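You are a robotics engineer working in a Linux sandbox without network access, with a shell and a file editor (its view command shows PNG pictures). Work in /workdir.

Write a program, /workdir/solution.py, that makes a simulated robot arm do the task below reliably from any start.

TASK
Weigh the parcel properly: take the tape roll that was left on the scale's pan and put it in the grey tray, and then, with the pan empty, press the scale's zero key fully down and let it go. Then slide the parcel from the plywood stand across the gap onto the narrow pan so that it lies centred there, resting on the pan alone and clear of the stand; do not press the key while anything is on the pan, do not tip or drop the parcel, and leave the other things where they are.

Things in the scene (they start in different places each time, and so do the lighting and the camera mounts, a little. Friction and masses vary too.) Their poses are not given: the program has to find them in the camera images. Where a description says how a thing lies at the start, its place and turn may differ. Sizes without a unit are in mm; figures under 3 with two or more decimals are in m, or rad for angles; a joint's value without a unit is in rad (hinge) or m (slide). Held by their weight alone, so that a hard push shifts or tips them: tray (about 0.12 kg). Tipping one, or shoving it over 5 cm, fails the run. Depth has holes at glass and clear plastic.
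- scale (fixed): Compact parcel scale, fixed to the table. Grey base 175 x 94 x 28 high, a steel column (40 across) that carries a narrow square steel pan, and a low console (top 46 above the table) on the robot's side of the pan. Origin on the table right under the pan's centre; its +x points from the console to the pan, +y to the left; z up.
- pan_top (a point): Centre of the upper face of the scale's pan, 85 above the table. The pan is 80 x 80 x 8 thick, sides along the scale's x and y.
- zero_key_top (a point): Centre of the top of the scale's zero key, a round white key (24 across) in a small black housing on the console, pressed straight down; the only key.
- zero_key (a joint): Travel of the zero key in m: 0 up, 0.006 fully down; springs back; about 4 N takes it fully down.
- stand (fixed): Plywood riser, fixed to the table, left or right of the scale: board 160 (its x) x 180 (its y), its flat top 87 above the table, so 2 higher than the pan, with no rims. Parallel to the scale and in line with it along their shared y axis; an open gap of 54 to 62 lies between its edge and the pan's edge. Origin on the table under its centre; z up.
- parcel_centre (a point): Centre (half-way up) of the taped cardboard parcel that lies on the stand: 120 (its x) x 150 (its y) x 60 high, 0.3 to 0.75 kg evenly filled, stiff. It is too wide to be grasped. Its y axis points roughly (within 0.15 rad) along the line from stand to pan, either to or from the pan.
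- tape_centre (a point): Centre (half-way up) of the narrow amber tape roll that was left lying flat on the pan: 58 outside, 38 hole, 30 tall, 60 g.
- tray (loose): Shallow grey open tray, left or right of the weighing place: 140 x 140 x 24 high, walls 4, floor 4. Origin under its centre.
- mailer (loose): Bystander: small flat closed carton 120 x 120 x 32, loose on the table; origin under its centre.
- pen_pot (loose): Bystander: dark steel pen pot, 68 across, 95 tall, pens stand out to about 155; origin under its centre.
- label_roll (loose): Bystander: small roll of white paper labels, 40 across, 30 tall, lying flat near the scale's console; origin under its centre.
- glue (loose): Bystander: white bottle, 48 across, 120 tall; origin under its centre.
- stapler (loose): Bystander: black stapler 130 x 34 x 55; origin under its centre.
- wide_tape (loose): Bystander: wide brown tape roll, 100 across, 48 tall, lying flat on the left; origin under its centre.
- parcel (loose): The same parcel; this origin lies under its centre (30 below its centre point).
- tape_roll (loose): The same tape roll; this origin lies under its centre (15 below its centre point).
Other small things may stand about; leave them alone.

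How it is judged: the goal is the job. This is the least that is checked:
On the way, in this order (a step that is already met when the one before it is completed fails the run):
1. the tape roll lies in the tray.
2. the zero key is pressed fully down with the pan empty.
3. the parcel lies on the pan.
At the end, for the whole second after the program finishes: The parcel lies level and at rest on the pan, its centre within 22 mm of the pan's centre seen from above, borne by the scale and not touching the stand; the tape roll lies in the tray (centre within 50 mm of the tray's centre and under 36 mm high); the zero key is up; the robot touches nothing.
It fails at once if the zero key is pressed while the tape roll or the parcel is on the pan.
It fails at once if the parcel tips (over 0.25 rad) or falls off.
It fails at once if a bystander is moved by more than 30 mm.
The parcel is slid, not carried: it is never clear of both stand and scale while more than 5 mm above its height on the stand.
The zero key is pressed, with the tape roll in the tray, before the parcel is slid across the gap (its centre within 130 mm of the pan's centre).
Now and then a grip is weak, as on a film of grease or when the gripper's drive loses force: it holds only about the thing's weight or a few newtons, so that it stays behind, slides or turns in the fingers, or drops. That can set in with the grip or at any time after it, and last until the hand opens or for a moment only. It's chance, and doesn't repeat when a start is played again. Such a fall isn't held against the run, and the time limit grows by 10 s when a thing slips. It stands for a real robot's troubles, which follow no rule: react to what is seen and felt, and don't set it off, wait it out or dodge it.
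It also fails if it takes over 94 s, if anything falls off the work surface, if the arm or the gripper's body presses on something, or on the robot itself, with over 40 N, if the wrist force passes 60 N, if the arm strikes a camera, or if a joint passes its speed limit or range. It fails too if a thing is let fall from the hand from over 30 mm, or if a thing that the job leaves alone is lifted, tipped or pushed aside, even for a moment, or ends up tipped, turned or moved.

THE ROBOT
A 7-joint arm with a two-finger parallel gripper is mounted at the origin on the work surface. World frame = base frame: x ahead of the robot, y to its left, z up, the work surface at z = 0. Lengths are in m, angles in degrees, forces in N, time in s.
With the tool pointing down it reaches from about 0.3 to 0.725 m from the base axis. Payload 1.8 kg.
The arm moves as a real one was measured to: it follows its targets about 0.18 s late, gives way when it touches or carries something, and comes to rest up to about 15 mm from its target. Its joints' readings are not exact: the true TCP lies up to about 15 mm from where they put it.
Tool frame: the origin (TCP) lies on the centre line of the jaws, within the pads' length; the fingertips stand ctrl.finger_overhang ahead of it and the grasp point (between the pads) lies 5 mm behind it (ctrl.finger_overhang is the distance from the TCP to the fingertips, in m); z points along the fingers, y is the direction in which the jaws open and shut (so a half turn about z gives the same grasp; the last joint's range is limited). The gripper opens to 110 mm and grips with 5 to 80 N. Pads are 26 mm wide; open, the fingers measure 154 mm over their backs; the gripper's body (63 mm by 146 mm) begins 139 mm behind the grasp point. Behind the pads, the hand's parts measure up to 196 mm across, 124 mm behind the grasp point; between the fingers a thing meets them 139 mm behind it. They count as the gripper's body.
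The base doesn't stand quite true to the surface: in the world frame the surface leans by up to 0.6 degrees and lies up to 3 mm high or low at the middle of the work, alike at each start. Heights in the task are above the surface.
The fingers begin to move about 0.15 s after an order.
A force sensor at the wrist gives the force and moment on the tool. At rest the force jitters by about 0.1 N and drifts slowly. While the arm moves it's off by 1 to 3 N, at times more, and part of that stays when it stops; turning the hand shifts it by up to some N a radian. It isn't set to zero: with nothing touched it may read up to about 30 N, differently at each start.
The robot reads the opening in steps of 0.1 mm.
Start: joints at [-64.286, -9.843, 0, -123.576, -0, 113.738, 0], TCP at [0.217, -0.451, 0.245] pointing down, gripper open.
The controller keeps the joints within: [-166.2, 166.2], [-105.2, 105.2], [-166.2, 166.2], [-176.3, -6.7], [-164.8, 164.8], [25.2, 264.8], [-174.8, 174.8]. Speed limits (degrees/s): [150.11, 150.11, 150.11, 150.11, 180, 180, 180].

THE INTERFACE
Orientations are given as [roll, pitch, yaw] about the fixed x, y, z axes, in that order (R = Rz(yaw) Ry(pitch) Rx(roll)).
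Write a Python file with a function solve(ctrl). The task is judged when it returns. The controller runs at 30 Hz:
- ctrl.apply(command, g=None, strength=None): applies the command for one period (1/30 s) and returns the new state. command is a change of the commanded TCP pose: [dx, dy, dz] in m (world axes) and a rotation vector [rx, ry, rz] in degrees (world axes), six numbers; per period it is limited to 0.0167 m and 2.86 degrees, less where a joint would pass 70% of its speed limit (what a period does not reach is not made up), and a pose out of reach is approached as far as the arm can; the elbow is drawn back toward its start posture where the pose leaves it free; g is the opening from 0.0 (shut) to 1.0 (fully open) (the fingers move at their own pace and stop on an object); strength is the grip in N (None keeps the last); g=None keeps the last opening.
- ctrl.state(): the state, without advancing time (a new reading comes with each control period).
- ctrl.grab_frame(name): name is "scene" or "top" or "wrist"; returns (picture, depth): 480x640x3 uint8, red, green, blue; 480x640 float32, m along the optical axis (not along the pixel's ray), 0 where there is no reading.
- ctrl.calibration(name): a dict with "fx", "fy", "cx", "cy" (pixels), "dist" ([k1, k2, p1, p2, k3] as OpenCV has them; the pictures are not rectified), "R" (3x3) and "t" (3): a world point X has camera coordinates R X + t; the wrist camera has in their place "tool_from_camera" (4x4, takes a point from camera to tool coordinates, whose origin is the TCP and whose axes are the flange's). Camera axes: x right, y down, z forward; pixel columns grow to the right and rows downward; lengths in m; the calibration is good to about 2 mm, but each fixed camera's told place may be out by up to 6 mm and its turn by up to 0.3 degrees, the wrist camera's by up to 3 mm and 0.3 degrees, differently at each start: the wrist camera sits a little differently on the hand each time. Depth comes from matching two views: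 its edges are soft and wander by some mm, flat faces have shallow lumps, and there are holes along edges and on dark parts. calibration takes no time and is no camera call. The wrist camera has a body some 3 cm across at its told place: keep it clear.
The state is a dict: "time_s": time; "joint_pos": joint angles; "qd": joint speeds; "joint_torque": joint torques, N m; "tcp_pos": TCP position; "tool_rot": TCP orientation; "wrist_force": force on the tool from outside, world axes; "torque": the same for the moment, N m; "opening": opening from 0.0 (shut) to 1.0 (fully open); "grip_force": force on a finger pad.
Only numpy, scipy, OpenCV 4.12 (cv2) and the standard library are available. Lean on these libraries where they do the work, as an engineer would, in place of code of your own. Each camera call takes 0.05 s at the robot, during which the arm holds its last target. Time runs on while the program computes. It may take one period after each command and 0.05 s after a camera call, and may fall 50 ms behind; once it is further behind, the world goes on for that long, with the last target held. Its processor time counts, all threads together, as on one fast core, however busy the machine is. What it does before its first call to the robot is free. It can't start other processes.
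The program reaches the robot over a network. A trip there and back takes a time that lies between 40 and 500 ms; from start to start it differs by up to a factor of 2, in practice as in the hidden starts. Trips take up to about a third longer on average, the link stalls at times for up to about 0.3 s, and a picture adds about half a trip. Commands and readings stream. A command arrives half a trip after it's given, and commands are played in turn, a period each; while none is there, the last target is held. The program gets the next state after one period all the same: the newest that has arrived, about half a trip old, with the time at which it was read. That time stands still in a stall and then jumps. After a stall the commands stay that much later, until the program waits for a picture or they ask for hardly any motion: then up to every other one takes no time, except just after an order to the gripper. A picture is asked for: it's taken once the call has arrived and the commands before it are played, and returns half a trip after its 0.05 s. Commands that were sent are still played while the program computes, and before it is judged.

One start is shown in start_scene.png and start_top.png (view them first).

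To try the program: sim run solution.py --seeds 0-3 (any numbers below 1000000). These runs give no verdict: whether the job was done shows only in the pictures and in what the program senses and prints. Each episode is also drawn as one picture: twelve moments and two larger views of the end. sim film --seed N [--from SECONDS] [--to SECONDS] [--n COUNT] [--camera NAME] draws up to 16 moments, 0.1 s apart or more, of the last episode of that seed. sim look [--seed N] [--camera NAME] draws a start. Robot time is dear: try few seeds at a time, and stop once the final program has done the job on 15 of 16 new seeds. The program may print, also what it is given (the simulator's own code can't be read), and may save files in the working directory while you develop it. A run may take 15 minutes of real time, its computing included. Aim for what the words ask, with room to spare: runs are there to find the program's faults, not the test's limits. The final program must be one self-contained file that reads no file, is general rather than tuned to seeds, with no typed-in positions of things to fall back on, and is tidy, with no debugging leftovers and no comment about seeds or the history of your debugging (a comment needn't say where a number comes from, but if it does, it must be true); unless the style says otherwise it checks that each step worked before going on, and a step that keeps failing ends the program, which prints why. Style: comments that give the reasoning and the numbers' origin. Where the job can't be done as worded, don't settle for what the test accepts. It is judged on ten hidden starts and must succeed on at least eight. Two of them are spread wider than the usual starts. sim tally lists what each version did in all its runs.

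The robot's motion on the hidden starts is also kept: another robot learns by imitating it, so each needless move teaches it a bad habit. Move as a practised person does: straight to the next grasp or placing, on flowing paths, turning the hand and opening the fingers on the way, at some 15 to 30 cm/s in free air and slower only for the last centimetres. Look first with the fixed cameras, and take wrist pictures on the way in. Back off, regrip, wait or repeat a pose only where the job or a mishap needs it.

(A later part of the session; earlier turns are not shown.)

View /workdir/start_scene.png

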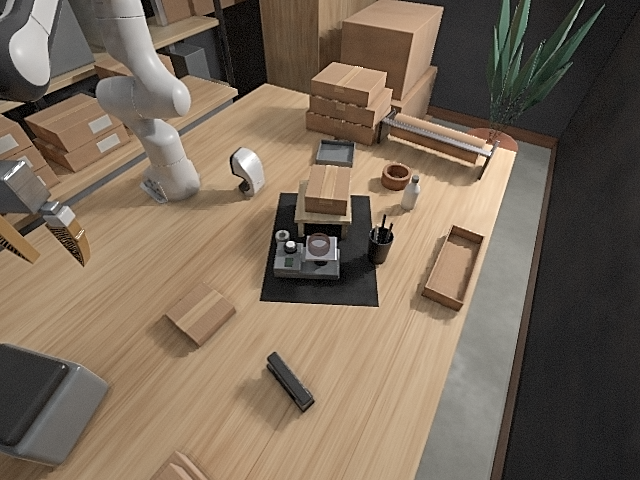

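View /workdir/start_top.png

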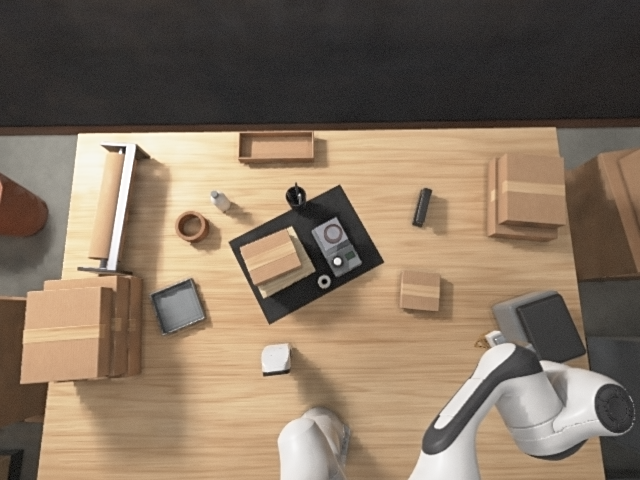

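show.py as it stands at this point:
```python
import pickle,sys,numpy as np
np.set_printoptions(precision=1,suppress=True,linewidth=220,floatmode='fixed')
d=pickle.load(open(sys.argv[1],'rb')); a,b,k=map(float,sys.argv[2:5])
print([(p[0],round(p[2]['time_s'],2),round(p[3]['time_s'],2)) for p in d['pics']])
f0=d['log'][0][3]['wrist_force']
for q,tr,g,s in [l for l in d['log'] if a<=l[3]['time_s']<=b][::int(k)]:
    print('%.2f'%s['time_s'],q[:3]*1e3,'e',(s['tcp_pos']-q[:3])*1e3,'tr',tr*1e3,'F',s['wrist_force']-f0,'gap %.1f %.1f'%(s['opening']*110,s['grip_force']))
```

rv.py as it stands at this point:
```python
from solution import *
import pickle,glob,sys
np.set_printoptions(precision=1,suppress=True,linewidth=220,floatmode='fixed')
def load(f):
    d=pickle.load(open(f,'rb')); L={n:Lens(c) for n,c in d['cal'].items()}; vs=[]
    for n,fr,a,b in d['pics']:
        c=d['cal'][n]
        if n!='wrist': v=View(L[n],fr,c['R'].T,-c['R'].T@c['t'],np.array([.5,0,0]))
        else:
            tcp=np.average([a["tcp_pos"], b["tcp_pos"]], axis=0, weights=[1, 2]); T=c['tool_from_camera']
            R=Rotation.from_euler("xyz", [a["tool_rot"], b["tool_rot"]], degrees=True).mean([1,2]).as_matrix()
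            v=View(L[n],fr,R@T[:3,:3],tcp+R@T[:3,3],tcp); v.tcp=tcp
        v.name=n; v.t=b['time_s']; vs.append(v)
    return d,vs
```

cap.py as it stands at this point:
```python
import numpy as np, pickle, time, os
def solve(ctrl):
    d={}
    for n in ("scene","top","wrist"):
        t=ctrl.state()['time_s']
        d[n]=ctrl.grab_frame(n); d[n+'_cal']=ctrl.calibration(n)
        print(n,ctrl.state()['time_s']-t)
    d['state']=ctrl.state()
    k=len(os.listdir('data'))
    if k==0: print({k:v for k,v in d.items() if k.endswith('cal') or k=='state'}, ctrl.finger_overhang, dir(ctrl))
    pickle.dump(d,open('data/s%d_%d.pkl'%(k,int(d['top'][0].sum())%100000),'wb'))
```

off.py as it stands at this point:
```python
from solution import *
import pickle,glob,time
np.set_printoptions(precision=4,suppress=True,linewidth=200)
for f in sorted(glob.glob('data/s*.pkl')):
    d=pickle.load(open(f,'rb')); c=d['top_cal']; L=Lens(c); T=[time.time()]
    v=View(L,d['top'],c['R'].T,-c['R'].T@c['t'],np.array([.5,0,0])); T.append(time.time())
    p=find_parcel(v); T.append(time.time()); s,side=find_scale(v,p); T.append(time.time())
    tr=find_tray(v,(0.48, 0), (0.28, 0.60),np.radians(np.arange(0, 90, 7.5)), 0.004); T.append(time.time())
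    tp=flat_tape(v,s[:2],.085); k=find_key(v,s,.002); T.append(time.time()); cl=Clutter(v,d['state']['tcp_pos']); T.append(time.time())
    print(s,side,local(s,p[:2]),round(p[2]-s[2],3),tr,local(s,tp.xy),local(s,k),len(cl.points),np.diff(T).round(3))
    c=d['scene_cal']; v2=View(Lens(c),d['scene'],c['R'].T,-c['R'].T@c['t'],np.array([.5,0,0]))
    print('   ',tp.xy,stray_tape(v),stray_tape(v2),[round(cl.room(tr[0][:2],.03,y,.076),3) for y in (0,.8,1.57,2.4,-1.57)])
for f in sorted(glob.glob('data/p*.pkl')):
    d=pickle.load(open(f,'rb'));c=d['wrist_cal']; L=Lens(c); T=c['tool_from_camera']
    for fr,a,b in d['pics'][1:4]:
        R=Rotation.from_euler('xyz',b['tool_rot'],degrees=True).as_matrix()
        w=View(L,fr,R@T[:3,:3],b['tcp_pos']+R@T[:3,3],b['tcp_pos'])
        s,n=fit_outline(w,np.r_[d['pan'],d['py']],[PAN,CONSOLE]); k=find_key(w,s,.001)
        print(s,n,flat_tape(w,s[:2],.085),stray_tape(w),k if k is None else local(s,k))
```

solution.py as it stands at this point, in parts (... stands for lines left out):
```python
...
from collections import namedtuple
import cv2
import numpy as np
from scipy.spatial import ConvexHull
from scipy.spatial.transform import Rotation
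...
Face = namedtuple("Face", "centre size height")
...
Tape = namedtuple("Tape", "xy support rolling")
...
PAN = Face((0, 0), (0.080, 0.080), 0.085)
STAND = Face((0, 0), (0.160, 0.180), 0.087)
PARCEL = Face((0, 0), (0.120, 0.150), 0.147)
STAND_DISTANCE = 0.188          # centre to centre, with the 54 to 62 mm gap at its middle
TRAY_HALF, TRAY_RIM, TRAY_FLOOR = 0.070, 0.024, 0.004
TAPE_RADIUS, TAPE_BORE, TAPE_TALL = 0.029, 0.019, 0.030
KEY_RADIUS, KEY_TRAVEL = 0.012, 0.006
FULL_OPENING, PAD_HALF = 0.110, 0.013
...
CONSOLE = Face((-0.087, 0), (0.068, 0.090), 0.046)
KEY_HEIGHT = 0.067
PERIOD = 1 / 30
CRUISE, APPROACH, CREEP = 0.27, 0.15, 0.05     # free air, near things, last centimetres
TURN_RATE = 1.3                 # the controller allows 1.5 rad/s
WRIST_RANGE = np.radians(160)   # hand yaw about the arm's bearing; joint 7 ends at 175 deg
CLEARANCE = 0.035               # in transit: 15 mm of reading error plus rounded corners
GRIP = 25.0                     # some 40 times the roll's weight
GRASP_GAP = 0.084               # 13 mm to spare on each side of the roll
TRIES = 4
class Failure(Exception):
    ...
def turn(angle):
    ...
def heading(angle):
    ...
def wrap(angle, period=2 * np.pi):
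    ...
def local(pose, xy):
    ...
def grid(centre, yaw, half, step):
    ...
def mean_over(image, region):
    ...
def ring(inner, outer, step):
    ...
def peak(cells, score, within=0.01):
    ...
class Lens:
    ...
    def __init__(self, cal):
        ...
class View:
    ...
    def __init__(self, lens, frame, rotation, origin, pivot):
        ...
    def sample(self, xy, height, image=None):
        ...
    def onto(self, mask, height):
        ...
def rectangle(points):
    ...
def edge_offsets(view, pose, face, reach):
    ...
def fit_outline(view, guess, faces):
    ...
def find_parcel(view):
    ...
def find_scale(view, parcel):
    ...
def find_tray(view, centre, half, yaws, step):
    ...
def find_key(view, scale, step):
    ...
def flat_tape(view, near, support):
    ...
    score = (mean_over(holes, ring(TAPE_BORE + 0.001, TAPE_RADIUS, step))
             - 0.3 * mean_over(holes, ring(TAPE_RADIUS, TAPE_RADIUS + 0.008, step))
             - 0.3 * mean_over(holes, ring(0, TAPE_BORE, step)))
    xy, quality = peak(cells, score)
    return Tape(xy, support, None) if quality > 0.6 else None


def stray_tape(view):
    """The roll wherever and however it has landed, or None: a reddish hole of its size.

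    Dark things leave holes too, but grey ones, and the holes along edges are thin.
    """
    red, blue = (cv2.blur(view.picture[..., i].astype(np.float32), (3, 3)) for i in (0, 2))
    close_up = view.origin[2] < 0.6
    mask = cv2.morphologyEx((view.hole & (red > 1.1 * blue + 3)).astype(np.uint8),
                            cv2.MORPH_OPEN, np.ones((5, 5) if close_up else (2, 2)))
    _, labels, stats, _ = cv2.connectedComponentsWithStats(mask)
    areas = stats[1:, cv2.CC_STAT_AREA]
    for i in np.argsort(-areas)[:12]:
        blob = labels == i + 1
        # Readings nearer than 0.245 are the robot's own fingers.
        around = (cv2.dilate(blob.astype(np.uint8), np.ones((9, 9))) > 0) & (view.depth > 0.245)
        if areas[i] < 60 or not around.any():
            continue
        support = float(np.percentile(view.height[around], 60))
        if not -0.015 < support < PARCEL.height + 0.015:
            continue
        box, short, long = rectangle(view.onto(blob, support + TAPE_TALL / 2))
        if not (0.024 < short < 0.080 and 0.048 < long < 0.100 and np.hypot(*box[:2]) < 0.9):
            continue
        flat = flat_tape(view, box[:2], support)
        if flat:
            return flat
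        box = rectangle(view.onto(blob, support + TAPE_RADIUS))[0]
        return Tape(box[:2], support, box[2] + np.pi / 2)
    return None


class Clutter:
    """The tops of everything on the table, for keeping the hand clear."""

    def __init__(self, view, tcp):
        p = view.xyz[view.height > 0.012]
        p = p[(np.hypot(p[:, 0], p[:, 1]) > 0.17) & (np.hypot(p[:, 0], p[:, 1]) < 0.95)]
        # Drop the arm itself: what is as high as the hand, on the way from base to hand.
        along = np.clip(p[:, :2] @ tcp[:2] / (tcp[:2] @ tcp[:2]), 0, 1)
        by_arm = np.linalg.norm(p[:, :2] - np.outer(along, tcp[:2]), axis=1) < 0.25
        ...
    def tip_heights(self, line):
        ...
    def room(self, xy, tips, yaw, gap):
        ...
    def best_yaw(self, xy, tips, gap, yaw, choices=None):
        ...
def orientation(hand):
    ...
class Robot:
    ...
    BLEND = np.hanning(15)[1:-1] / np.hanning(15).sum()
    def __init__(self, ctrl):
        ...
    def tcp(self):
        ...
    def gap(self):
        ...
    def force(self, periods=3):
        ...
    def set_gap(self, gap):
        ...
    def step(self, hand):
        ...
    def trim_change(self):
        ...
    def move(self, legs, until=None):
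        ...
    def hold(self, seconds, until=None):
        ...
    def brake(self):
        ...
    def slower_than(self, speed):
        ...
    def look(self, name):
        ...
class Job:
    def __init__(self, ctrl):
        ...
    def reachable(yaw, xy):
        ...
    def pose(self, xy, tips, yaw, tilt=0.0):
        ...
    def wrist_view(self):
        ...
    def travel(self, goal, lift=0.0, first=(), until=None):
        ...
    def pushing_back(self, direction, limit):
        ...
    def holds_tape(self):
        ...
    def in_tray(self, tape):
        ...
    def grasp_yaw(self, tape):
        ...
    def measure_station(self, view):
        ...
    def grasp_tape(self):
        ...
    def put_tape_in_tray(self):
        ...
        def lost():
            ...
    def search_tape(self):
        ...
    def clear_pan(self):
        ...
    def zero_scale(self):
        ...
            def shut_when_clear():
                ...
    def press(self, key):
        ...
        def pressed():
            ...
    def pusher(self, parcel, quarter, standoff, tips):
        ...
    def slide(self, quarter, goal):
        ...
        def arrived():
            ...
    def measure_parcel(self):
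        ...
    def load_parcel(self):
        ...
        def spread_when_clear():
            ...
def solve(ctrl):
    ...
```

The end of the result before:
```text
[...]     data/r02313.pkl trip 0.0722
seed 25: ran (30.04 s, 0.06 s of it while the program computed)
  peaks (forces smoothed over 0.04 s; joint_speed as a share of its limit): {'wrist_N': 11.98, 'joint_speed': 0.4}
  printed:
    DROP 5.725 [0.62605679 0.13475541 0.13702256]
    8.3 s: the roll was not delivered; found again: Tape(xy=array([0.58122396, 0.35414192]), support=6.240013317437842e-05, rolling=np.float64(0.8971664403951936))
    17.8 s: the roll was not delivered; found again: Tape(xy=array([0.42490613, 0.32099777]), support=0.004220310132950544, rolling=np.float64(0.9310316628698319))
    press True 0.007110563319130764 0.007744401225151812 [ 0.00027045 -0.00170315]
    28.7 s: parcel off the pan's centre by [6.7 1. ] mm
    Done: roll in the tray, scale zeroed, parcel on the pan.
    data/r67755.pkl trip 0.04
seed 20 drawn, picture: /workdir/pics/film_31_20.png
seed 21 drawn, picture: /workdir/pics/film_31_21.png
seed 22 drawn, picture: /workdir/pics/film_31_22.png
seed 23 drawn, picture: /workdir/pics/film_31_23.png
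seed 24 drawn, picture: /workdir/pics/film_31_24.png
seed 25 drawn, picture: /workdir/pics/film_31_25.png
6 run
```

```bash
cd /workdir; python3 show.py old/r02272.pkl 4.3 10 2 | cut -c1-140 | head -70; python3 show.py data/r67626.pkl 5.5 11.5 4; cat > pv.py <<'E'
from rv import *
ims=[]
for a in sys.argv[1:]:
    f,idx=a.split(':'); d,vs=load(f)
    for i in idx.split(','):
        v=vs[int(i)]; im=v.picture[...,::-1].copy(); h=im.copy(); h[v.hole]=(0,255,0)
        print(f,i,v.name,v.t,stray_tape(v)); ims.append(np.vstack([im,h]))
cv2.imwrite('m.png',np.hstack(ims))
E
python3 pv.py data/r67755.pkl:2,3,5; python3 show.py data/r67755.pkl 0 0 1
```

View /workdir/m.png

View /workdir/pics/film_31_25.png

```text
[('top', 0.0, 0.1), ('wrist', 3.07, 3.18), ('wrist', 6.98, 7.1), ('wrist', 9.0, 9.12), ('wrist', 11.65, 12.05), ('wrist', 16.25, 16.43), ('w
4.32 [545.2  50.5 109.5] e [3.4 1.6 4.0] tr [ 2.0 -3.9  0.3] F [-1.3 -0.4 -0.1] gap 83.9 0.0
4.38 [545.2  50.5 109.5] e [2.9 1.4 3.0] tr [ 1.6 -4.2  0.4] F [-0.8 -0.1 -0.3] gap 83.9 0.0
4.45 [545.2  50.5 109.5] e [2.7 1.2 2.4] tr [ 1.3 -4.3  0.6] F [-0.8  0.1 -0.4] gap 83.9 0.0
4.52 [545.2  50.5 109.5] e [2.6 0.9 2.2] tr [ 0.8 -4.5  0.1] F [-1.1 -0.2 -0.0] gap 83.9 0.0
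4.58 [545.2  50.5 109.5] e [2.6 0.6 2.0] tr [ 0.4 -4.7 -0.3] F [-1.0  0.0 -0.1] gap 77.2 0.0
4.65 [545.2  50.5 109.5] e [2.5 0.3 1.8] tr [-0.1 -4.8 -0.6] F [-1.0  0.1  2.0] gap 55.4 27.3
4.72 [545.2  50.5 109.5] e [2.8 0.1 1.8] tr [-0.5 -4.9 -0.9] F [-1.0  0.3  2.1] gap 55.6 25.4
4.78 [545.2  50.5 110.1] e [2.9 0.1 1.2] tr [-1.0 -4.9 -1.3] F [-1.3  0.3  2.9] gap 55.6 25.4
4.84 [545.2  50.5 112.3] e [ 2.9  0.1 -1.0] tr [-1.5 -4.9 -1.6] F [-1.4  0.3  2.8] gap 55.6 25.4
4.92 [545.2  50.5 117.0] e [ 2.9  0.1 -5.7] tr [-2.0 -4.9 -1.6] F [-1.2  0.2  1.8] gap 55.6 25.4
4.98 [545.2  50.7 124.0] e [  3.0  -0.2 -12.5] tr [-2.5 -4.9 -1.6] F [-0.9  0.2 -0.1] gap 55.6 25.4
5.05 [544.8  52.5 131.5] e [  3.6  -2.2 -19.6] tr [-3.0 -4.9 -1.6] F [-1.0  0.1 -1.3] gap 55.6 25.4
5.11 [543.9  57.4 137.5] e [  5.1  -7.2 -24.0] tr [-3.4 -5.0 -1.6] F [-0.6 -0.1 -1.4] gap 55.6 25.4
5.18 [542.3  65.6 140.9] e [  6.7 -15.1 -23.4] tr [-3.8 -5.2 -1.5] F [-0.2 -1.8 -1.5] gap 55.6 25.4
5.25 [540.1  76.5 142.1] e [  8.0 -24.3 -19.5] tr [-4.1 -5.8 -0.9] F [-0.1 -1.8 -0.5] gap 55.6 25.4
5.32 [537.7  89.1 142.1] e [  9.2 -32.8 -13.9] tr [-4.4 -6.1 -0.1] F [-1.6 -2.1 -0.8] gap 55.6 25.4
5.38 [535.0 102.5 141.9] e [ 10.2 -39.4  -8.5] tr [-4.5 -6.2  0.5] F [-0.3 -2.0 -0.8] gap 55.6 25.4
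5.45 [532.3 116.3 141.5] e [ 11.1 -43.6  -4.2] tr [-4.6 -6.2  0.9] F [-0.4 -0.8 -0.1] gap 55.6 25.4
5.52 [529.6 130.1 140.8] e [ 11.7 -45.3  -1.1] tr [-4.7 -6.2  1.1] F [-1.2 -0.0  1.5] gap 55.6 25.4
5.58 [526.9 144.2 139.7] e [ 11.9 -45.3   1.1] tr [-4.7 -6.3  1.1] F [-0.4 -0.1 -1.4] gap 55.6 25.4
5.65 [523.9 159.2 137.9] e [ 11.7 -45.1   2.9] tr [-4.8 -6.3  1.1] F [-1.0 -0.8 -1.7] gap 55.6 25.4
5.72 [520.8 175.2 135.7] e [ 11.0 -45.9   4.8] tr [-4.8 -6.3  1.1] F [-1.1 -1.2 -1.9] gap 55.6 25.4
5.78 [517.5 192.0 133.3] e [  9.9 -47.4   6.9] tr [-4.8 -6.3  1.1] F [-2.2 -1.0  0.1] gap 55.6 25.4
5.85 [514.2 208.9 130.9] e [  8.4 -48.9   8.9] tr [-4.8 -6.3  1.1] F [-1.8 -1.0  1.1] gap 55.6 25.4
5.92 [510.9 225.9 128.4] e [  6.3 -50.2  10.3] tr [-4.8 -6.3  1.1] F [-1.4 -0.8 -1.2] gap 55.6 25.4
5.98 [507.5 242.9 125.9] e [  3.4 -51.2  10.9] tr [-4.8 -6.3  1.1] F [-1.8 -1.6  0.2] gap 55.6 25.4
6.05 [504.2 259.8 123.4] e [  0.4 -51.9  10.8] tr [-4.7 -6.2  1.0] F [-1.1  0.2 -1.7] gap 55.6 25.4
6.12 [500.9 276.8 121.0] e [ -2.5 -52.4  10.2] tr [-4.7 -6.2  1.0] F [-0.9 -1.6 -1.4] gap 55.6 25.4
6.18 [497.6 293.8 118.5] e [ -4.9 -52.8   9.5] tr [-4.6 -6.2  1.0] F [-1.7  0.2 -1.4] gap 55.6 25.4
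6.25 [494.3 310.7 116.0] e [ -6.5 -53.3   9.2] tr [-4.5 -6.2  1.0] F [-1.7  1.2  0.0] gap 55.6 25.4
6.32 [490.9 327.7 113.6] e [ -7.3 -54.0   9.1] tr [-4.4 -6.1  0.9] F [-1.3 -1.0 -0.1] gap 55.6 25.4
6.38 [487.6 344.6 111.1] e [ -7.6 -54.8   9.2] tr [-4.2 -6.1  0.9] F [-0.7 -0.6 -0.6] gap 55.6 25.4
6.45 [484.3 361.5 108.6] e [ -7.5 -55.5   9.5] tr [-4.1 -6.1  0.9] F [-0.5  0.3 -0.3] gap 55.6 25.4
6.52 [481.2 377.5 106.3] e [ -7.4 -55.0   9.6] tr [-3.9 -6.0  0.9] F [-1.8 -0.2 -0.5] gap 55.6 25.4
6.58 [478.7 390.4 104.4] e [ -7.4 -53.5   9.5] tr [-3.8 -6.0  0.9] F [-1.2 -0.7 -0.4] gap 55.6 25.4
6.65 [477.0 398.9 103.2] e [ -8.7 -43.6   8.0] tr [-3.6 -6.0  0.9] F [-0.2 -0.0  0.6] gap 55.6 25.4
6.72 [476.2 402.9 102.6] e [-10.5 -32.4   6.2] tr [-3.5 -6.0  0.8] F [-2.4 -0.3 -1.3] gap 55.6 25.4
6.78 [476.0 403.9 102.5] e [-12.5 -20.6   4.0] tr [-3.3 -5.9  0.8] F [-1.3  0.3 -0.8] gap 55.6 25.4
6.85 [476.0 403.9 102.5] e [-14.1 -11.1   1.9] tr [-3.0 -5.9  0.8] F [-1.1  0.3 -0.7] gap 55.6 25.4
6.92 [476.0 403.9 102.5] e [-14.5  -5.6   0.3] tr [-2.1 -5.7  0.8] F [-1.6  0.8 -1.0] gap 55.6 25.4
6.98 [476.0 403.9 102.5] e [-13.5  -3.5  -0.7] tr [-0.1 -5.6  0.9] F [-1.7  0.3 -0.4] gap 55.6 25.4
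7.17 [476.0 403.9 102.4] e [-6.4 -5.9 -0.4] tr [ 1.3 -5.8  1.5] F [-0.8 -0.4 -0.8] gap 55.6 25.4
7.23 [476.2 403.9 101.9] e [-4.5 -7.0  0.7] tr [ 1.9 -4.6  1.5] F [-1.3 -0.4 -0.0] gap 55.6 25.4
7.30 [476.7 403.9  99.8] e [-3.7 -7.7  3.3] tr [ 2.6 -3.3  1.5] F [-0.6 -0.5 -0.2] gap 55.6 25.4
7.37 [477.8 404.0  95.3] e [-3.9 -7.6  8.1] tr [ 3.2 -2.1  1.4] F [-0.8 -0.1 -0.4] gap 55.6 25.4
7.43 [479.5 404.0  88.5] e [-5.0 -7.0 14.4] tr [ 3.6 -0.7  1.5] F [-1.2 -0.4  0.1] gap 55.6 25.4
7.50 [481.5 404.0  80.3] e [-6.7 -6.3 20.8] tr [3.8 0.4 1.5] F [-1.5 -0.1  0.2] gap 55.6 25.4
7.57 [483.2 404.0  72.1] e [-8.4 -5.9 25.3] tr [4.0 1.2 1.6] F [-1.0 -0.2  0.9] gap 55.7 8.3
7.63 [484.3 404.0  64.5] e [-9.2 -5.4 27.3] tr [4.2 1.9 1.6] F [-0.5  0.5 -0.2] gap 53.8 25.0
7.70 [484.9 404.0  57.6] e [-8.8 -4.8 26.9] tr [4.6 2.5 1.7] F [-0.6  0.3 -0.1] gap 53.8 25.0
7.77 [485.0 404.0  51.4] e [-7.6 -4.1 24.8] tr [5.1 2.9 1.8] F [-0.3 -0.3 -0.6] gap 53.8 25.0
7.83 [485.0 404.0  45.8] e [-6.5 -3.4 21.7] tr [5.5 3.2 1.9] F [-0.4 -0.1 -1.7] gap 53.8 25.0
7.90 [485.0 404.0  41.0] e [-5.5 -2.9 18.2] tr [5.9 3.4 2.0] F [-0.7  0.2 -1.1] gap 53.8 25.0
7.96 [485.0 404.0  37.0] e [-4.8 -2.5 15.8] tr [6.3 3.6 2.0] F [-0.8 -0.6 -0.6] gap 53.8 25.0
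8.03 [485.0 404.0  33.6] e [-4.1 -2.0 12.2] tr [6.7 3.8 2.1] F [-1.1 -0.7 -1.0] gap 53.8 25.0
8.10 [485.0 404.0  30.7] e [-3.5 -1.6 10.2] tr [7.2 4.1 2.1] F [-1.4  0.2 -1.1] gap 53.8 25.0
8.17 [485.0 404.0  28.5] e [-3.0 -1.3  8.6] tr [7.7 4.3 2.2] F [-1.7 -0.1 -1.7] gap 53.8 25.0
8.23 [485.0 404.0  27.3] e [-2.4 -1.0  6.9] tr [8.2 4.5 2.3] F [-0.4 -0.3 -1.1] gap 53.8 25.0
8.30 [485.0 404.0  26.9] e [-1.7 -0.8  5.3] tr [8.5 4.6 2.4] F [-1.0 -0.5 -1.2] gap 53.8 25.0
8.37 [485.0 404.0  26.8] e [-0.9 -0.6  4.4] tr [8.6 4.7 2.4] F [-1.4 -0.8  1.7] gap 53.8 25.0
8.43 [485.0 404.0  26.8] e [ 0.2 -0.1  4.9] tr [8.5 4.8 2.2] F [-1.2  0.0 -0.5] gap 53.8 25.0
8.50 [485.0 404.0  26.8] e [ 0.9 -0.1  5.1] tr [8.8 4.9 1.6] F [-1.0 -0.2 -0.6] gap 53.8 25.0
8.57 [485.0 404.0  26.8] e [ 1.2 -0.3  4.9] tr [8.8 4.9 0.8] F [-1.0 -0.2 -0.4] gap 53.8 25.0
8.63 [485.0 404.0  26.8] e [ 1.5 -0.6  4.5] tr [ 8.6  5.0 -0.1] F [-1.2 -0.6  1.2] gap 53.8 25.0
8.70 [485.0 404.0  26.8] e [ 1.9 -0.5  4.5] tr [ 8.4  5.1 -0.9] F [-1.1 -0.4  0.3] gap 53.8 25.0
8.77 [485.0 404.0  26.8] e [ 2.1 -0.5  4.4] tr [ 8.1  5.2 -1.7] F [-1.4 -0.8  1.3] gap 53.8 25.0
8.83 [485.0 404.0  26.8] e [ 2.3 -0.4  4.4] tr [ 7.7  5.3 -2.5] F [-1.4 -0.3  1.5] gap 53.8 25.0
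8.90 [485.0 404.0  26.8] e [ 2.5 -0.3  4.3] tr [ 7.3  5.3 -3.2] F [-1.4 -0.5  1.7] gap 53.8 25.0
8.97 [485.0 404.0  26.8] e [ 2.6 -0.3  4.2] tr [ 6.9  5.4 -4.0] F [-0.9 -0.0  0.3] gap 60.6 0.0
[('top', 0.03, 0.15), ('wrist', 3.12, 3.24), ('wrist', 9.18, 9.57), ('top', 9.57, 9.68), ('scene', 9.68, 9.81), ('wrist', 11.28, 11.39), ('wrist', 12.43, 12.54), ('wrist', 16.68, 16.8), ('wrist', 18.37, 18.48), ('wrist', 20.82, 20.94), ('wrist', 24.98, 25.1), ('wrist', 29.83, 29.96)]
5.51 [663.7 -28.2 111.0] e [ 3.7 -0.5 -0.4] tr [-2.2  3.3 -2.1] F [-0.0  0.3  1.4] gap 54.9 25.0
5.64 [663.7 -28.2 111.6] e [ 3.9 -0.3 -1.0] tr [-3.5  3.4 -2.0] F [-0.3 -0.1  2.1] gap 54.9 25.0
5.78 [663.7 -28.2 118.7] e [ 3.9 -0.3 -8.1] tr [-4.8  3.5 -1.9] F [ 0.1 -0.3  2.1] gap 54.9 25.0
5.91 [662.7 -30.1 133.8] e [  4.8   1.7 -23.2] tr [-6.1  3.6 -1.9] F [ 0.5 -0.2  2.0] gap 54.9 25.0
6.04 [656.1 -41.8 143.4] e [ 10.6  13.9 -32.7] tr [-6.7  4.1 -1.8] F [0.1 0.2 0.7] gap 54.9 25.0
6.17 [644.8 -61.9 144.3] e [ 20.6  34.6 -32.7] tr [-6.4  5.6  0.9] F [ 0.0  0.3 -1.4] gap 54.9 25.0
6.31 [632.3 -84.2 142.9] e [ 33.8  56.3 -23.8] tr [-6.5  5.8  3.9] F [ 0.5  0.4 -0.3] gap 54.9 25.0
6.44 [ 617.4 -110.6  140.1] e [46.0 76.5 -8.2] tr [-6.6  5.8  5.7] F [-0.3  1.3 -0.4] gap 54.9 25.0
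6.58 [ 600.7 -140.5  135.8] e [55.5 91.5  6.2] tr [-6.7  5.8  6.3] F [0.2 1.4 0.9] gap 67.1 0.0
6.71 [ 583.4 -171.2  131.1] e [ 60.4 100.1  15.4] tr [-6.8  5.8  6.5] F [0.7 1.0 0.7] gap 63.3 0.0
6.84 [ 566.1 -201.9  126.4] e [ 60.9 103.9  20.1] tr [-6.9  5.8  6.4] F [-0.9 -0.7  0.1] gap 16.4 0.0
6.97 [ 550.7 -229.4  122.2] e [ 58.9 101.1  21.4] tr [-6.9  5.8  6.3] F [ 1.6  0.3 -0.3] gap 1.0 0.0
7.11 [ 544.5 -240.4  120.5] e [46.8 80.3 18.2] tr [-6.9  5.9  6.2] F [0.3 0.2 1.3] gap 0.4 0.0
7.24 [ 544.5 -240.4  120.5] e [28.1 48.7 12.9] tr [-6.9  5.9  6.1] F [0.5 0.4 0.2] gap 0.4 0.0
7.38 [ 544.5 -240.4  120.5] e [ 9.9 19.2  8.0] tr [-6.9  5.9  6.1] F [ 0.2 -0.3  0.4] gap 0.4 0.0
7.51 [ 544.5 -240.4  120.5] e [-2.8 -0.0  4.8] tr [-6.8  5.9  5.9] F [-1.5 -1.9  0.7] gap 0.4 0.0
7.64 [ 544.5 -240.4  120.5] e [-6.3 -3.6  3.9] tr [-6.4  5.7  4.9] F [-0.4  0.1 -0.2] gap 26.2 0.0
7.78 [ 544.5 -240.4  120.5] e [-5.8 -1.4  4.3] tr [-4.8  6.0  3.4] F [-0.1  0.4  0.2] gap 75.1 0.0
7.91 [ 544.5 -240.4  123.4] e [-5.2 -0.0  1.7] tr [-3.1  5.8  1.7] F [0.0 0.3 0.2] gap 83.5 0.0
8.04 [ 544.5 -240.4  135.9] e [ -5.0   0.3 -11.0] tr [-1.3  5.8  1.7] F [-0.2  0.3  0.4] gap 83.9 0.0
8.18 [ 544.5 -240.4  155.0] e [ -4.8   0.8 -30.4] tr [0.0 5.7 1.7] F [-0.1  0.3  0.0] gap 83.9 0.0
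8.31 [ 544.5 -240.4  174.6] e [ -4.3   1.6 -50.1] tr [0.8 5.5 1.7] F [ 0.1 -0.0  0.3] gap 83.9 0.0
8.44 [ 544.5 -240.4  194.3] e [ -3.1   2.0 -66.9] tr [1.5 5.2 1.7] F [-0.2  0.2 -1.6] gap 83.9 0.0
8.57 [ 544.5 -240.4  211.1] e [ -1.3   2.0 -71.8] tr [1.9 4.9 1.7] F [-0.3 -0.4 -0.9] gap 83.9 0.0
8.71 [ 544.5 -240.4  218.3] e [ -0.1   2.1 -58.7] tr [1.7 4.6 1.8] F [-0.3  0.6  0.3] gap 83.9 0.0
8.84 [ 544.5 -240.4  218.9] e [  0.5   2.3 -36.5] tr [1.6 4.4 1.8] F [ 0.2 -1.0  1.3] gap 83.9 0.0
8.97 [ 544.5 -240.4  218.9] e [  0.8   2.4 -16.3] tr [1.5 4.2 1.8] F [ 1.5 -0.7  0.0] gap 83.9 0.0
9.11 [ 544.5 -240.4  218.9] e [ 0.8  2.5 -3.3] tr [1.3 3.9 1.8] F [ 0.2 -0.4  1.2] gap 83.9 0.0
9.88 [ 544.5 -240.3  218.9] e [-0.3  1.8 -0.1] tr [1.2 3.2 1.8] F [0.0 0.2 0.0] gap 83.9 0.0
10.01 [ 545.6 -235.2  218.9] e [-1.3 -3.2 -0.1] tr [1.3 2.5 1.8] F [0.2 0.0 0.2] gap 83.9 0.0
10.14 [ 550.4 -213.6  218.9] e [ -5.3 -22.9  -0.1] tr [1.4 2.5 1.8] F [ 0.4 -0.5  0.1] gap 83.9 0.0
10.28 [ 557.6 -180.5  218.9] e [ -8.0 -44.6  -0.2] tr [1.5 2.5 1.8] F [ 0.5 -2.1  0.1] gap 83.9 0.0
10.41 [ 565.1 -146.3  218.9] e [ -5.8 -52.2  -0.4] tr [1.4 2.5 1.8] F [-0.4 -1.0 -1.3] gap 83.9 0.0
10.54 [ 572.6 -112.0  218.9] e [ -1.8 -49.5  -0.4] tr [1.3 2.5 1.8] F [-0.5 -0.3 -0.9] gap 83.9 0.0
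10.68 [580.1 -77.8 218.9] e [  0.1 -45.4  -0.3] tr [1.2 2.5 1.8] F [-0.1  0.9 -1.3] gap 83.9 0.0
10.81 [587.5 -43.9 218.9] e [ -0.8 -43.0  -0.2] tr [1.1 2.5 1.8] F [-1.0 -0.9  0.3] gap 83.9 0.0
10.94 [593.2 -18.2 219.0] e [ -2.3 -33.9   0.0] tr [1.0 2.6 1.9] F [-0.5 -0.6 -1.6] gap 83.9 0.0
11.07 [595.0  -9.7 219.0] e [ -2.2 -11.6   0.2] tr [1.0 2.6 1.9] F [ 1.3  2.2 -0.2] gap 83.9 0.0
11.21 [595.1  -9.4 219.0] e [-1.9  5.5  0.2] tr [1.0 2.6 1.8] F [ 0.2  1.9 -0.1] gap 83.9 0.0
11.46 [595.2  -9.4 218.9] e [-1.9  6.3  0.2] tr [1.5 2.6 1.8] F [ 0.1 -0.5 -0.7] gap 83.9 0.0
data/r67755.pkl 2 wrist 8.3417 Tape(xy=array([0.6, 0.4]), support=6.240013317437842e-05, rolling=np.float64(0.8971664403951936))
data/r67755.pkl 3 wrist 9.9583 Tape(xy=array([0.6, 0.4]), support=-0.00013412453699856997, rolling=np.float64(0.933365058037932))
data/r67755.pkl 5 wrist 15.6917 Tape(xy=array([0.4, 0.3]), support=0.0030676410533487797, rolling=np.float64(0.9467471096204445))
[('top', 0.0, 0.1), ('wrist', 3.46, 3.59), ('wrist', 8.22, 8.34), ('wrist', 9.84, 9.96), ('wrist', 13.96, 14.07), ('wrist', 15.57, 15.69), ('wrist', 17.69, 17.81), ('wrist', 19.68, 19.79), ('wrist', 23.86, 23.98), ('wrist', 28.61, 28.73)]
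```

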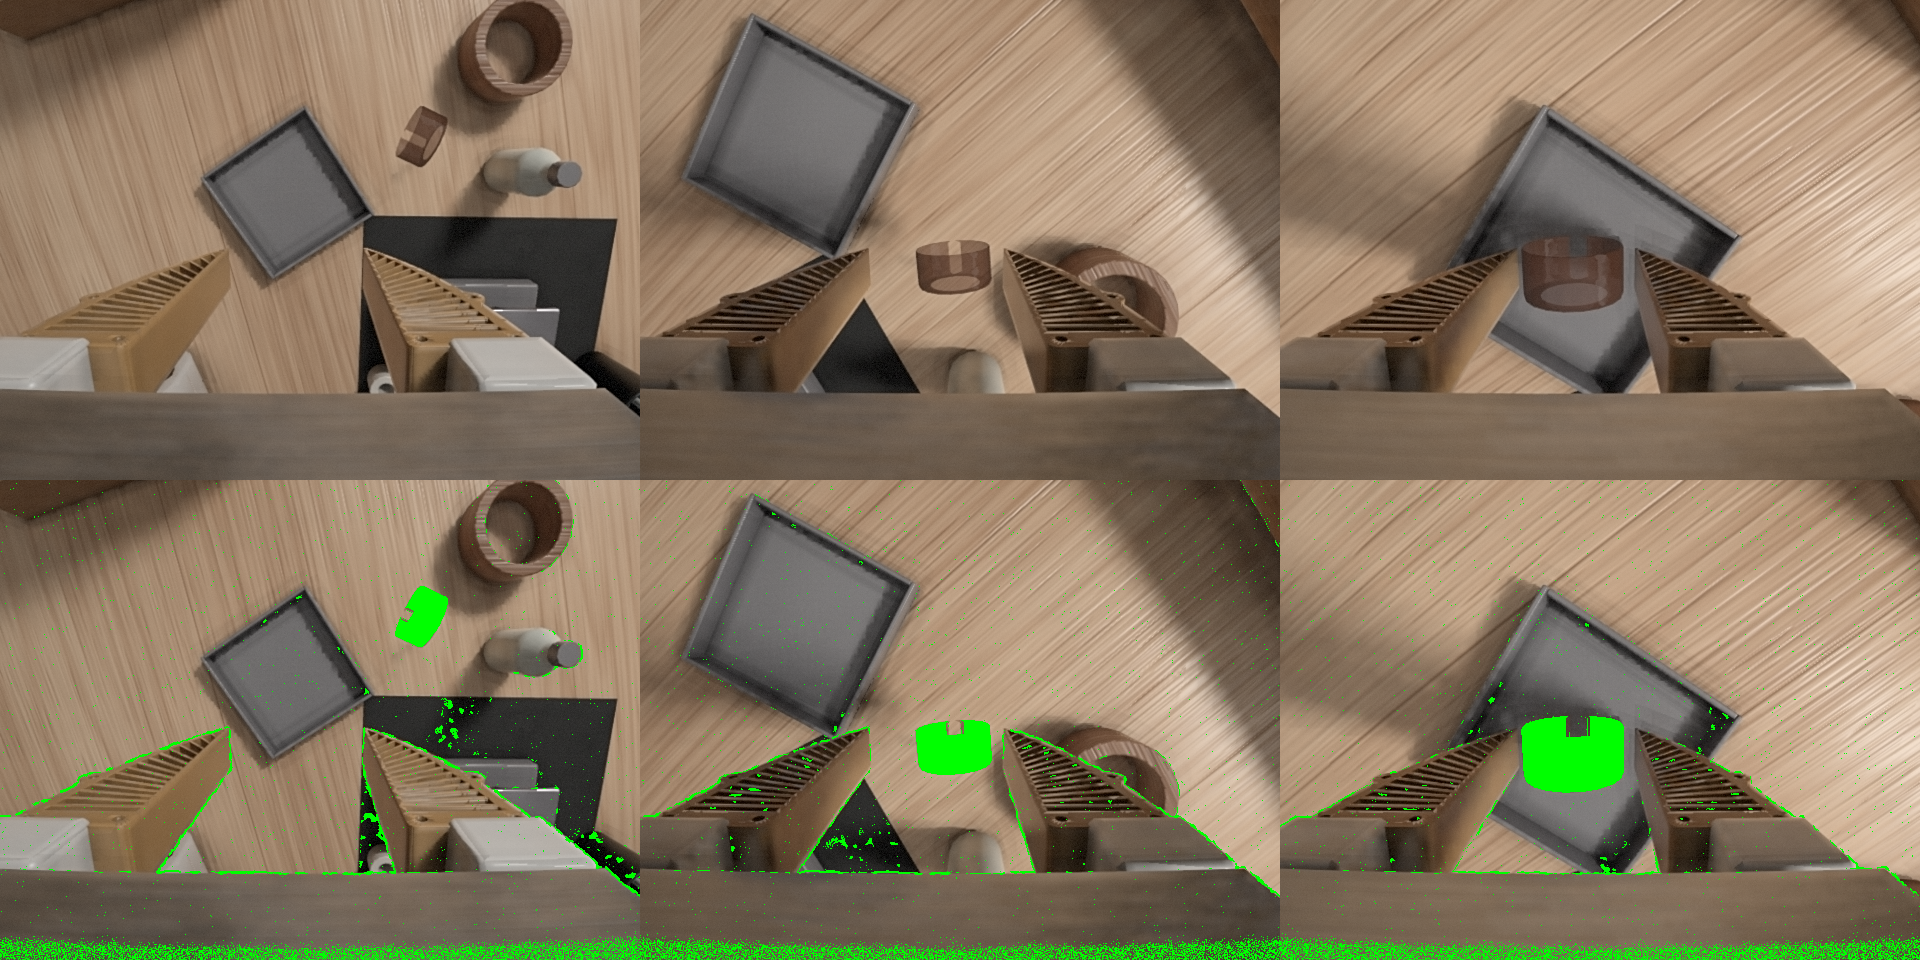

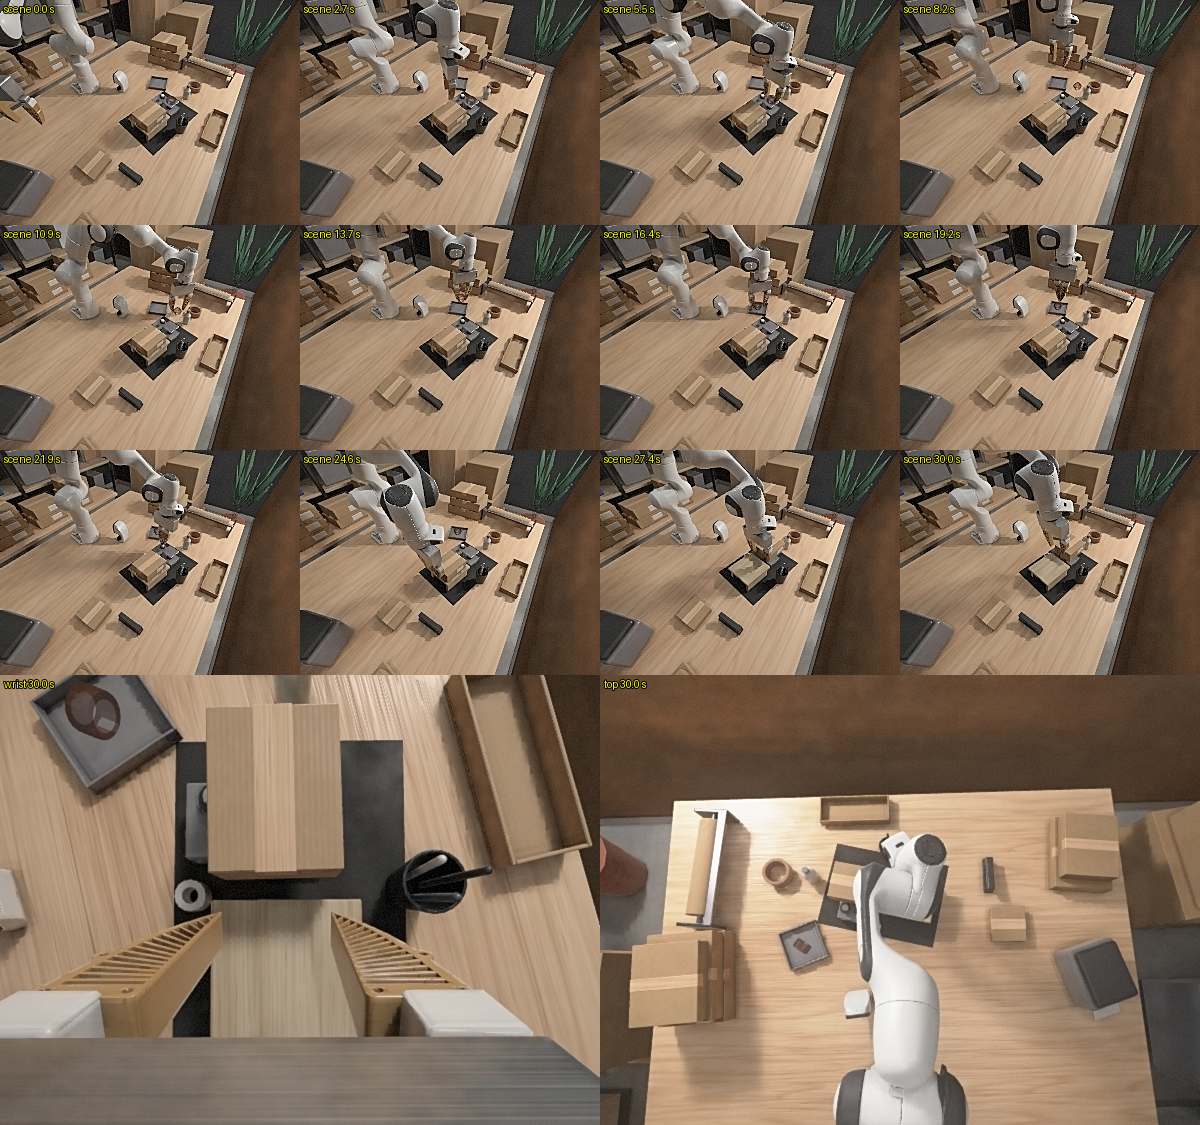

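```bash
cd /workdir; cat > cap.py <<'E'
import pickle
def solve(ctrl):
    d={}
    for n in ("top","scene"):
        d[n]=ctrl.grab_frame(n); d[n+'_cal']=ctrl.calibration(n)
    d['state']=ctrl.state()
    k=int(d['top'][0].sum())%100000; print(k)
    pickle.dump(d,open('data/s_%05d.pkl'%k,'wb'))
E
sim run cap.py --seeds 100-139 | grep -E "^seed|^    [0-9]" | paste - - | awk '{print $2,$NF}' | tr '\n' ' '
cat ed.py - > e1.py <<'E'
between('''def stray_tape''','''class Clutter''','''def stray_tape(view):
    """The roll wherever and however it has landed, or None: a reddish hole of its size.

    Dark things leave holes too, but grey ones, and the holes along edges are thin.
    """
    red, _, blue = cv2.split(cv2.blur(view.picture.astype(np.float32), (3, 3)))
    close_up = view.origin[2] < 0.6             # the wall is 10 pixels thick, not 3
    mask = cv2.morphologyEx((view.hole & (red > 1.05 * blue + 2)).astype(np.uint8),
                            cv2.MORPH_OPEN, np.ones((5, 5) if close_up else (2, 2)))
    _, labels, stats, _ = cv2.connectedComponentsWithStats(cv2.dilate(mask, np.ones((3, 3))))
    areas = stats[1:, cv2.CC_STAT_AREA]
    for i in np.argsort(-areas)[:20]:
        blob = (labels == i + 1) & view.hole
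        # Readings nearer than 0.245 are the robot's own fingers.
        around = (cv2.dilate(blob.astype(np.uint8), np.ones((7, 7))) > 0) & (view.depth > 0.245)
        if blob.sum() < 60 or not around.any():
            continue
        support = float(np.percentile(view.height[around], 70))
        if not -0.015 < support < PARCEL.height + 0.015:
            continue
        box, short, long = rectangle(view.onto(blob, support + TAPE_TALL / 2))
        # From any side the roll shows at least 1500 square mm; edge holes fall far short.
        area = blob.sum() * np.median(view.depth[around]) ** 2 / view.lens.focal.prod()
        if not (0.024 < short < 0.085 and 0.048 < long < 0.110 and area > 0.0011
                and box[0] > 0.1 and np.hypot(*box[:2]) < 0.9):
            continue
        flat = flat_tape(view, box[:2], support)
        if flat:
            return flat
        box = rectangle(view.onto(blob, support + TAPE_RADIUS))[0]
        return Tape(box[:2], support, box[2] + np.pi / 2)
    return None


''')
open('solution.py','w').write(s)
E
python3 e1.py
cat > off.py <<'E'
from solution import *
import pickle,glob,time
np.set_printoptions(precision=0,suppress=True,linewidth=200,floatmode='fixed')
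ims=[]
for f in sorted(glob.glob('data/s*.pkl')):
    d=pickle.load(open(f,'rb')); c=d['top_cal']; L=Lens(c)
    v=View(L,d['top'],c['R'].T,-c['R'].T@c['t'],np.array([.5,0,0]))
    p=find_parcel(v); s,side=find_scale(v,p)
    tr,q=find_tray(v,(0.48, 0), (0.28, 0.60),np.radians(np.arange(0, 90, 7.5)), 0.004)
    q2=find_tray(v,(0.48, -np.sign(tr[1])*.3), (0.28, 0.30),np.radians(np.arange(0, 90, 7.5)), 0.004)[1]
    tp=flat_tape(v,s[:2],.085); k=find_key(v,s,.002); cl=Clutter(v,d['state']['tcp_pos'])
    c=d['scene_cal']; v2=View(Lens(c),d['scene'],c['R'].T,-c['R'].T@c['t'],np.array([.5,0,0]))
    def S(t): return None if t is None else '%.0f%s'%(np.linalg.norm(t.xy-tp.xy)*1e3,'f' if t.rolling is None else 'r')
    way=s[2]-side*np.pi/2; pre=p[:2]-.11*heading(way)
    print(f[6:-4],s*[1e3,1e3,57.3],side,local(s,p[:2])*1e3,round(p[2]-s[2],2),tr[:2]*1e3,'%.2f %.2f'%(q,q2),local(s,tp.xy)*1e3,local(s,k)*1e3,S(stray_tape(v)),S(stray_tape(v2)),'q7 %.0f r %.3f'%(np.degrees(way-np.arctan2(pre[1],pre[0])),np.hypot(*pre)),'room %.3f %.3f'%(cl.room(tr[:2],.029,cl.best_yaw(tr[:2],.029,.076,way),.076),cl.room(tp.xy,.092,way,.084)))
E
python3 off.py
```

```text
100: 88674 101: 93076 102: 26808 103: 68337 104: 494 105: 43658 106: 47092 107: 87392 108: 25872 109: 63071 110: 37022 111: 81972 112: 38858 113: 42722 114: 47731 115: 89649 116: 61504 117: 33250 118: 58514 119: 67663 120: 59977 121: 16737 122: 89117 123: 8589 124: 47288 125: 91823 126: 14142 127: 80113 128: 55708 129: 7855 130: 79282 131: 9041 132: 89529 133: 86864 134: 43277 135: 75853 136: 15592 137: 73225 138: 37117 139: 60587 0_16572 [613. -11. -19.] -1.0 [   1. -182.] -0.09 [ 376. -452.] 1.13 0.47 [4. 2.] [-85.  22.] 0f 6r q7 100 r 0.593 room 0.030 0.030
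1_80317 [585. -17. -25.] -1.0 [ -13. -183.] 0.1 [536. 312.] 1.09 0.50 [ 3. -3.] [-83.  22.] 0f None q7 97 r 0.530 room 0.030 0.030
2_29769 [597.  -8. -33.] -1.0 [   1. -189.] 0.11 [356. 392.] 1.12 0.50 [ 7. -1.] [-81.  24.] 1f 6r q7 88 r 0.506 room 0.030 0.030
3_89742 [618. 238.  19.] -1.0 [  -4. -189.] -0.0 [ 512. -280.] 1.03 0.49 [ 2. -4.] [-85.  22.] 1f 32r q7 113 r 0.715 room 0.030 0.030
4_81606 [579.  43.   6.] 1.0 [ 12. 198.] -0.02 [ 380. -320.] 1.08 0.48 [3. 2.] [-83.  22.] 1f 14r q7 -116 r 0.659 room 0.030 0.030
5_98524 [537.  55.  -1.] -1.0 [  -3. -187.] 0.12 [476. 404.] 1.13 0.46 [6. 2.] [-85.  21.] 0f 9r q7 113 r 0.581 room 0.030 0.030
6_39514 [ 500. -175.    5.] 1.0 [ 11. 195.] -0.13 [348. 320.] 1.05 0.36 [-4.  5.] [-85.  22.] 1f 3f q7 -100 r 0.500 room 0.030 0.030
7_75436 [710.  42. -22.] -1.0 [   8. -177.] 0.14 [408. 328.] 1.17 0.44 [ 9. -4.] [-84.  21.] 0f 8f q7 88 r 0.649 room 0.030 0.030
_00494 [575.  13.   4.] 1.0 [  8. 180.] -0.04 [360. 424.] 1.15 0.50 [-2.  4.] [-85.  20.] 0f 14r q7 -114 r 0.639 room 0.030 0.030
_07855 [628.  89.   1.] -1.0 [  -1. -177.] 0.06 [ 376. -340.] 1.06 0.51 [-1. -6.] [-84.  21.] 0f 18r q7 108 r 0.662 room 0.030 0.030
_08589 [556. 122.   5.] -1.0 [  -9. -183.] 0.11 [404. 456.] 1.10 0.40 [-1.  6.] [-83.  22.] 0f 18r q7 111 r 0.596 room 0.030 0.030
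_09041 [ 554. -129.   -9.] 1.0 [-11. 189.] 0.13 [ 376. -364.] 1.01 0.41 [-4. -1.] [-84.  20.] 0f 7f q7 -115 r 0.614 room 0.030 0.030
_14142 [556. -52.  21.] 1.0 [ -2. 181.] -0.09 [352. 388.] 1.09 0.50 [ 5. -0.] [-85.  23.] 0f 9r q7 -95 r 0.498 room 0.030 0.030
_15592 [626. 147.  11.] -1.0 [  -3. -186.] 0.06 [ 464. -288.] 1.11 0.50 [-1.  4.] [-84.  24.] 0f 20r q7 113 r 0.694 room 0.030 0.030
_16737 [506. -10. -15.] -1.0 [  -3. -180.] 0.08 [424. 440.] 1.04 0.48 [-3. -0.] [-85.  22.] 1f 11r q7 109 r 0.516 room 0.030 0.030
_25872 [684.  54. -27.] -1.0 [ -11. -178.] -0.06 [408. 280.] 1.15 0.49 [-2.  5.] [-83.  24.] 0f 11r q7 83 r 0.577 room 0.030 0.030
_26808 [656.  85.   8.] -1.0 [  -2. -178.] 0.08 [ 402. -300.] 1.04 0.48 [-3.  1.] [-84.  22.] 0f 13r q7 114 r 0.724 room 0.030 0.030
_33250 [521. 166.  -9.] -1.0 [   7. -181.] 0.04 [496. 346.] 1.06 0.39 [ 0. -0.] [-84.  22.] 0f 20r q7 95 r 0.497 room 0.030 0.030
_37022 [633.  15.   3.] 1.0 [  1. 185.] -0.02 [ 512. -460.] 1.14 0.51 [5. 3.] [-88.  22.] 0f 20r q7 -113 r 0.690 room 0.030 0.030
_37117 [510. 111.   7.] -1.0 [  -6. -187.] -0.07 [498. 460.] 1.05 0.36 [6. 5.] [-84.  23.] 0f None q7 116 r 0.573 room 0.030 0.030
_38858 [562. -78. -19.] 1.0 [  5. 198.] -0.1 [456. 304.] 1.07 0.48 [6. 8.] [-86.  20.] 0f 9f q7 -126 r 0.698 room 0.030 0.030
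_42722 [508. 126.   7.] -1.0 [ -11. -191.] 0.08 [ 484. -356.] 1.06 0.52 [ 7. -3.] [-83.  22.] 1f 13r q7 115 r 0.561 room 0.030 0.030
_43277 [ 627. -128.   17.] 1.0 [ -7. 192.] -0.06 [ 404. -304.] 1.09 0.42 [ 0. -8.] [-85.  21.] 0f 4f q7 -89 r 0.553 room 0.030 0.030
_43658 [576. 214.  -6.] -1.0 [  -7. -192.] -0.02 [ 552. -336.] 1.03 0.51 [2. 4.] [-85.  20.] 0f 18r q7 93 r 0.545 room 0.030 0.030
_47092 [ 560. -136.   -4.] 1.0 [-11. 182.] 0.06 [ 480. -436.] 1.08 0.41 [ 1. -0.] [-85.  22.] 0f 5f q7 -110 r 0.592 room 0.030 0.030
_47288 [521.  -1.  24.] 1.0 [ -8. 189.] 0.06 [ 484. -348.] 1.07 0.51 [ 4. -7.] [-86.  22.] 0f None q7 -101 r 0.476 room 0.030 0.030
_47731 [ 519. -145.   25.] 1.0 [ -8. 183.] 0.09 [528. 288.] 1.10 0.51 [-6.  8.] [-84.  24.] 0f 11f q7 -82 r 0.404 room 0.030 0.030
_55708 [ 572. -131.  -23.] 1.0 [  4. 178.] 0.13 [ 560. -320.] 1.06 0.44 [-6. -3.] [-85.  22.] 0f 6f q7 -124 r 0.701 room 0.030 0.030
_58514 [703.  34.  -5.] -1.0 [  -6. -191.] -0.01 [380. 348.] 1.12 0.47 [3. 8.] [-86.  25.] 1f 13r q7 107 r 0.723 room 0.030 0.030
_59977 [627. -78.   5.] 1.0 [-10. 188.] 0.0 [404. 328.] 1.07 0.46 [-5. -7.] [-84.  22.] 0f 4f q7 -105 r 0.628 room 0.030 0.030
_60587 [578.  16.  -6.] -1.0 [  13. -197.] 0.06 [492. 364.] 1.06 0.51 [10. -5.] [-84.  24.] 0f 7r q7 111 r 0.629 room 0.030 0.030
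_61504 [453. 202.  13.] -1.0 [   9. -197.] 0.12 [316. 400.] 1.12 0.25 [4. 4.] [-84.  23.] 0f 17r q7 113 r 0.542 room 0.030 0.030
_63071 [ 634. -143.   -3.] 1.0 [ -2. 191.] -0.04 [584. 244.] 1.07 0.48 [-5. -4.] [-85.  20.] 0f 16f q7 -107 r 0.667 room 0.030 0.030
_67663 [527.  -0.  12.] 1.0 [  4. 190.] -0.11 [ 436. -404.] 1.02 0.52 [-4. -5.] [-84.  22.] 0f 22r q7 -110 r 0.556 room 0.030 0.030
_68337 [ 475. -179.    1.] 1.0 [ 11. 184.] -0.08 [ 452. -440.] 1.08 0.41 [-7.  5.] [-85.  22.] 0f 16f q7 -102 r 0.495 room 0.030 0.030
_73225 [ 516. -233.    5.] 1.0 [ -1. 181.] 0.06 [392. 448.] 1.08 0.53 [-2.  6.] [-85.  23.] 0f 4f q7 -91 r 0.491 room 0.030 0.030
_75853 [669. -17.  19.] 1.0 [  8. 182.] 0.15 [ 428. -332.] 1.02 0.48 [ 4. -6.] [-85.  22.] 0f 4r q7 -95 r 0.639 room 0.030 0.030
_79282 [519. -86.  20.] 1.0 [-10. 196.] 0.01 [416. 404.] 1.10 0.48 [-1.  4.] [-85.  24.] 0f 12r q7 -96 r 0.450 room 0.030 0.030
_80113 [ 532. -102.    8.] 1.0 [ -3. 192.] 0.04 [ 400. -308.] 1.07 0.27 [ 0. -4.] [-85.  22.] 0f 11f q7 -104 r 0.526 room 0.030 0.030
_81972 [531. -98.  22.] 1.0 [ -3. 186.] -0.05 [520. 308.] 1.15 0.52 [4. 2.] [-84.  22.] 716r 3r q7 -91 r 0.453 room 0.030 0.030
_86864 [541.  51.   5.] -1.0 [   2. -195.] 0.08 [ 396. -280.] 1.09 0.48 [-2. -5.] [-83.  24.] 0f 12r q7 119 r 0.624 room 0.030 0.030
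_87392 [473. 165.  15.] -1.0 [ -12. -184.] -0.07 [556. 416.] 1.10 0.41 [-1. -4.] [-83.  24.] None None q7 118 r 0.552 room 0.030 0.030
_88674 [ 591. -166.  -11.] 1.0 [  0. 188.] 0.14 [ 352. -428.] 1.05 0.32 [1. 5.] [-83.  22.] 0f 10f q7 -112 r 0.659 room 0.030 0.030
_89117 [ 557. -134.   -3.] 1.0 [-11. 195.] -0.07 [ 446. -300.] 1.05 0.33 [ 4. -9.] [-83.  22.] 1f 6f q7 -110 r 0.586 room 0.030 0.030
_89529 [581.  42.  39.] 1.0 [ 11. 188.] 0.08 [492. 392.] 1.03 0.38 [-3.  6.] [-85.  21.] 0f 4r q7 -85 r 0.487 room 0.029 0.030
_89649 [616. 170.   7.] -1.0 [ -11. -190.] 0.06 [ 436. -372.] 1.06 0.48 [8. 9.] [-87.  24.] 0f 27r q7 108 r 0.654 room 0.030 0.030
_91823 [540. 200. -20.] -1.0 [   6. -193.] -0.06 [ 512. -296.] 0.99 0.50 [-7.  3.] [-82.  19.] 0f 19r q7 82 r 0.453 room 0.030 0.030
_93076 [647. 196.  -8.] -1.0 [ -13. -178.] -0.03 [356. 260.] 1.05 0.41 [0. 3.] [-85.  19.] 0f 13r q7 90 r 0.601 room 0.030 0.030
```

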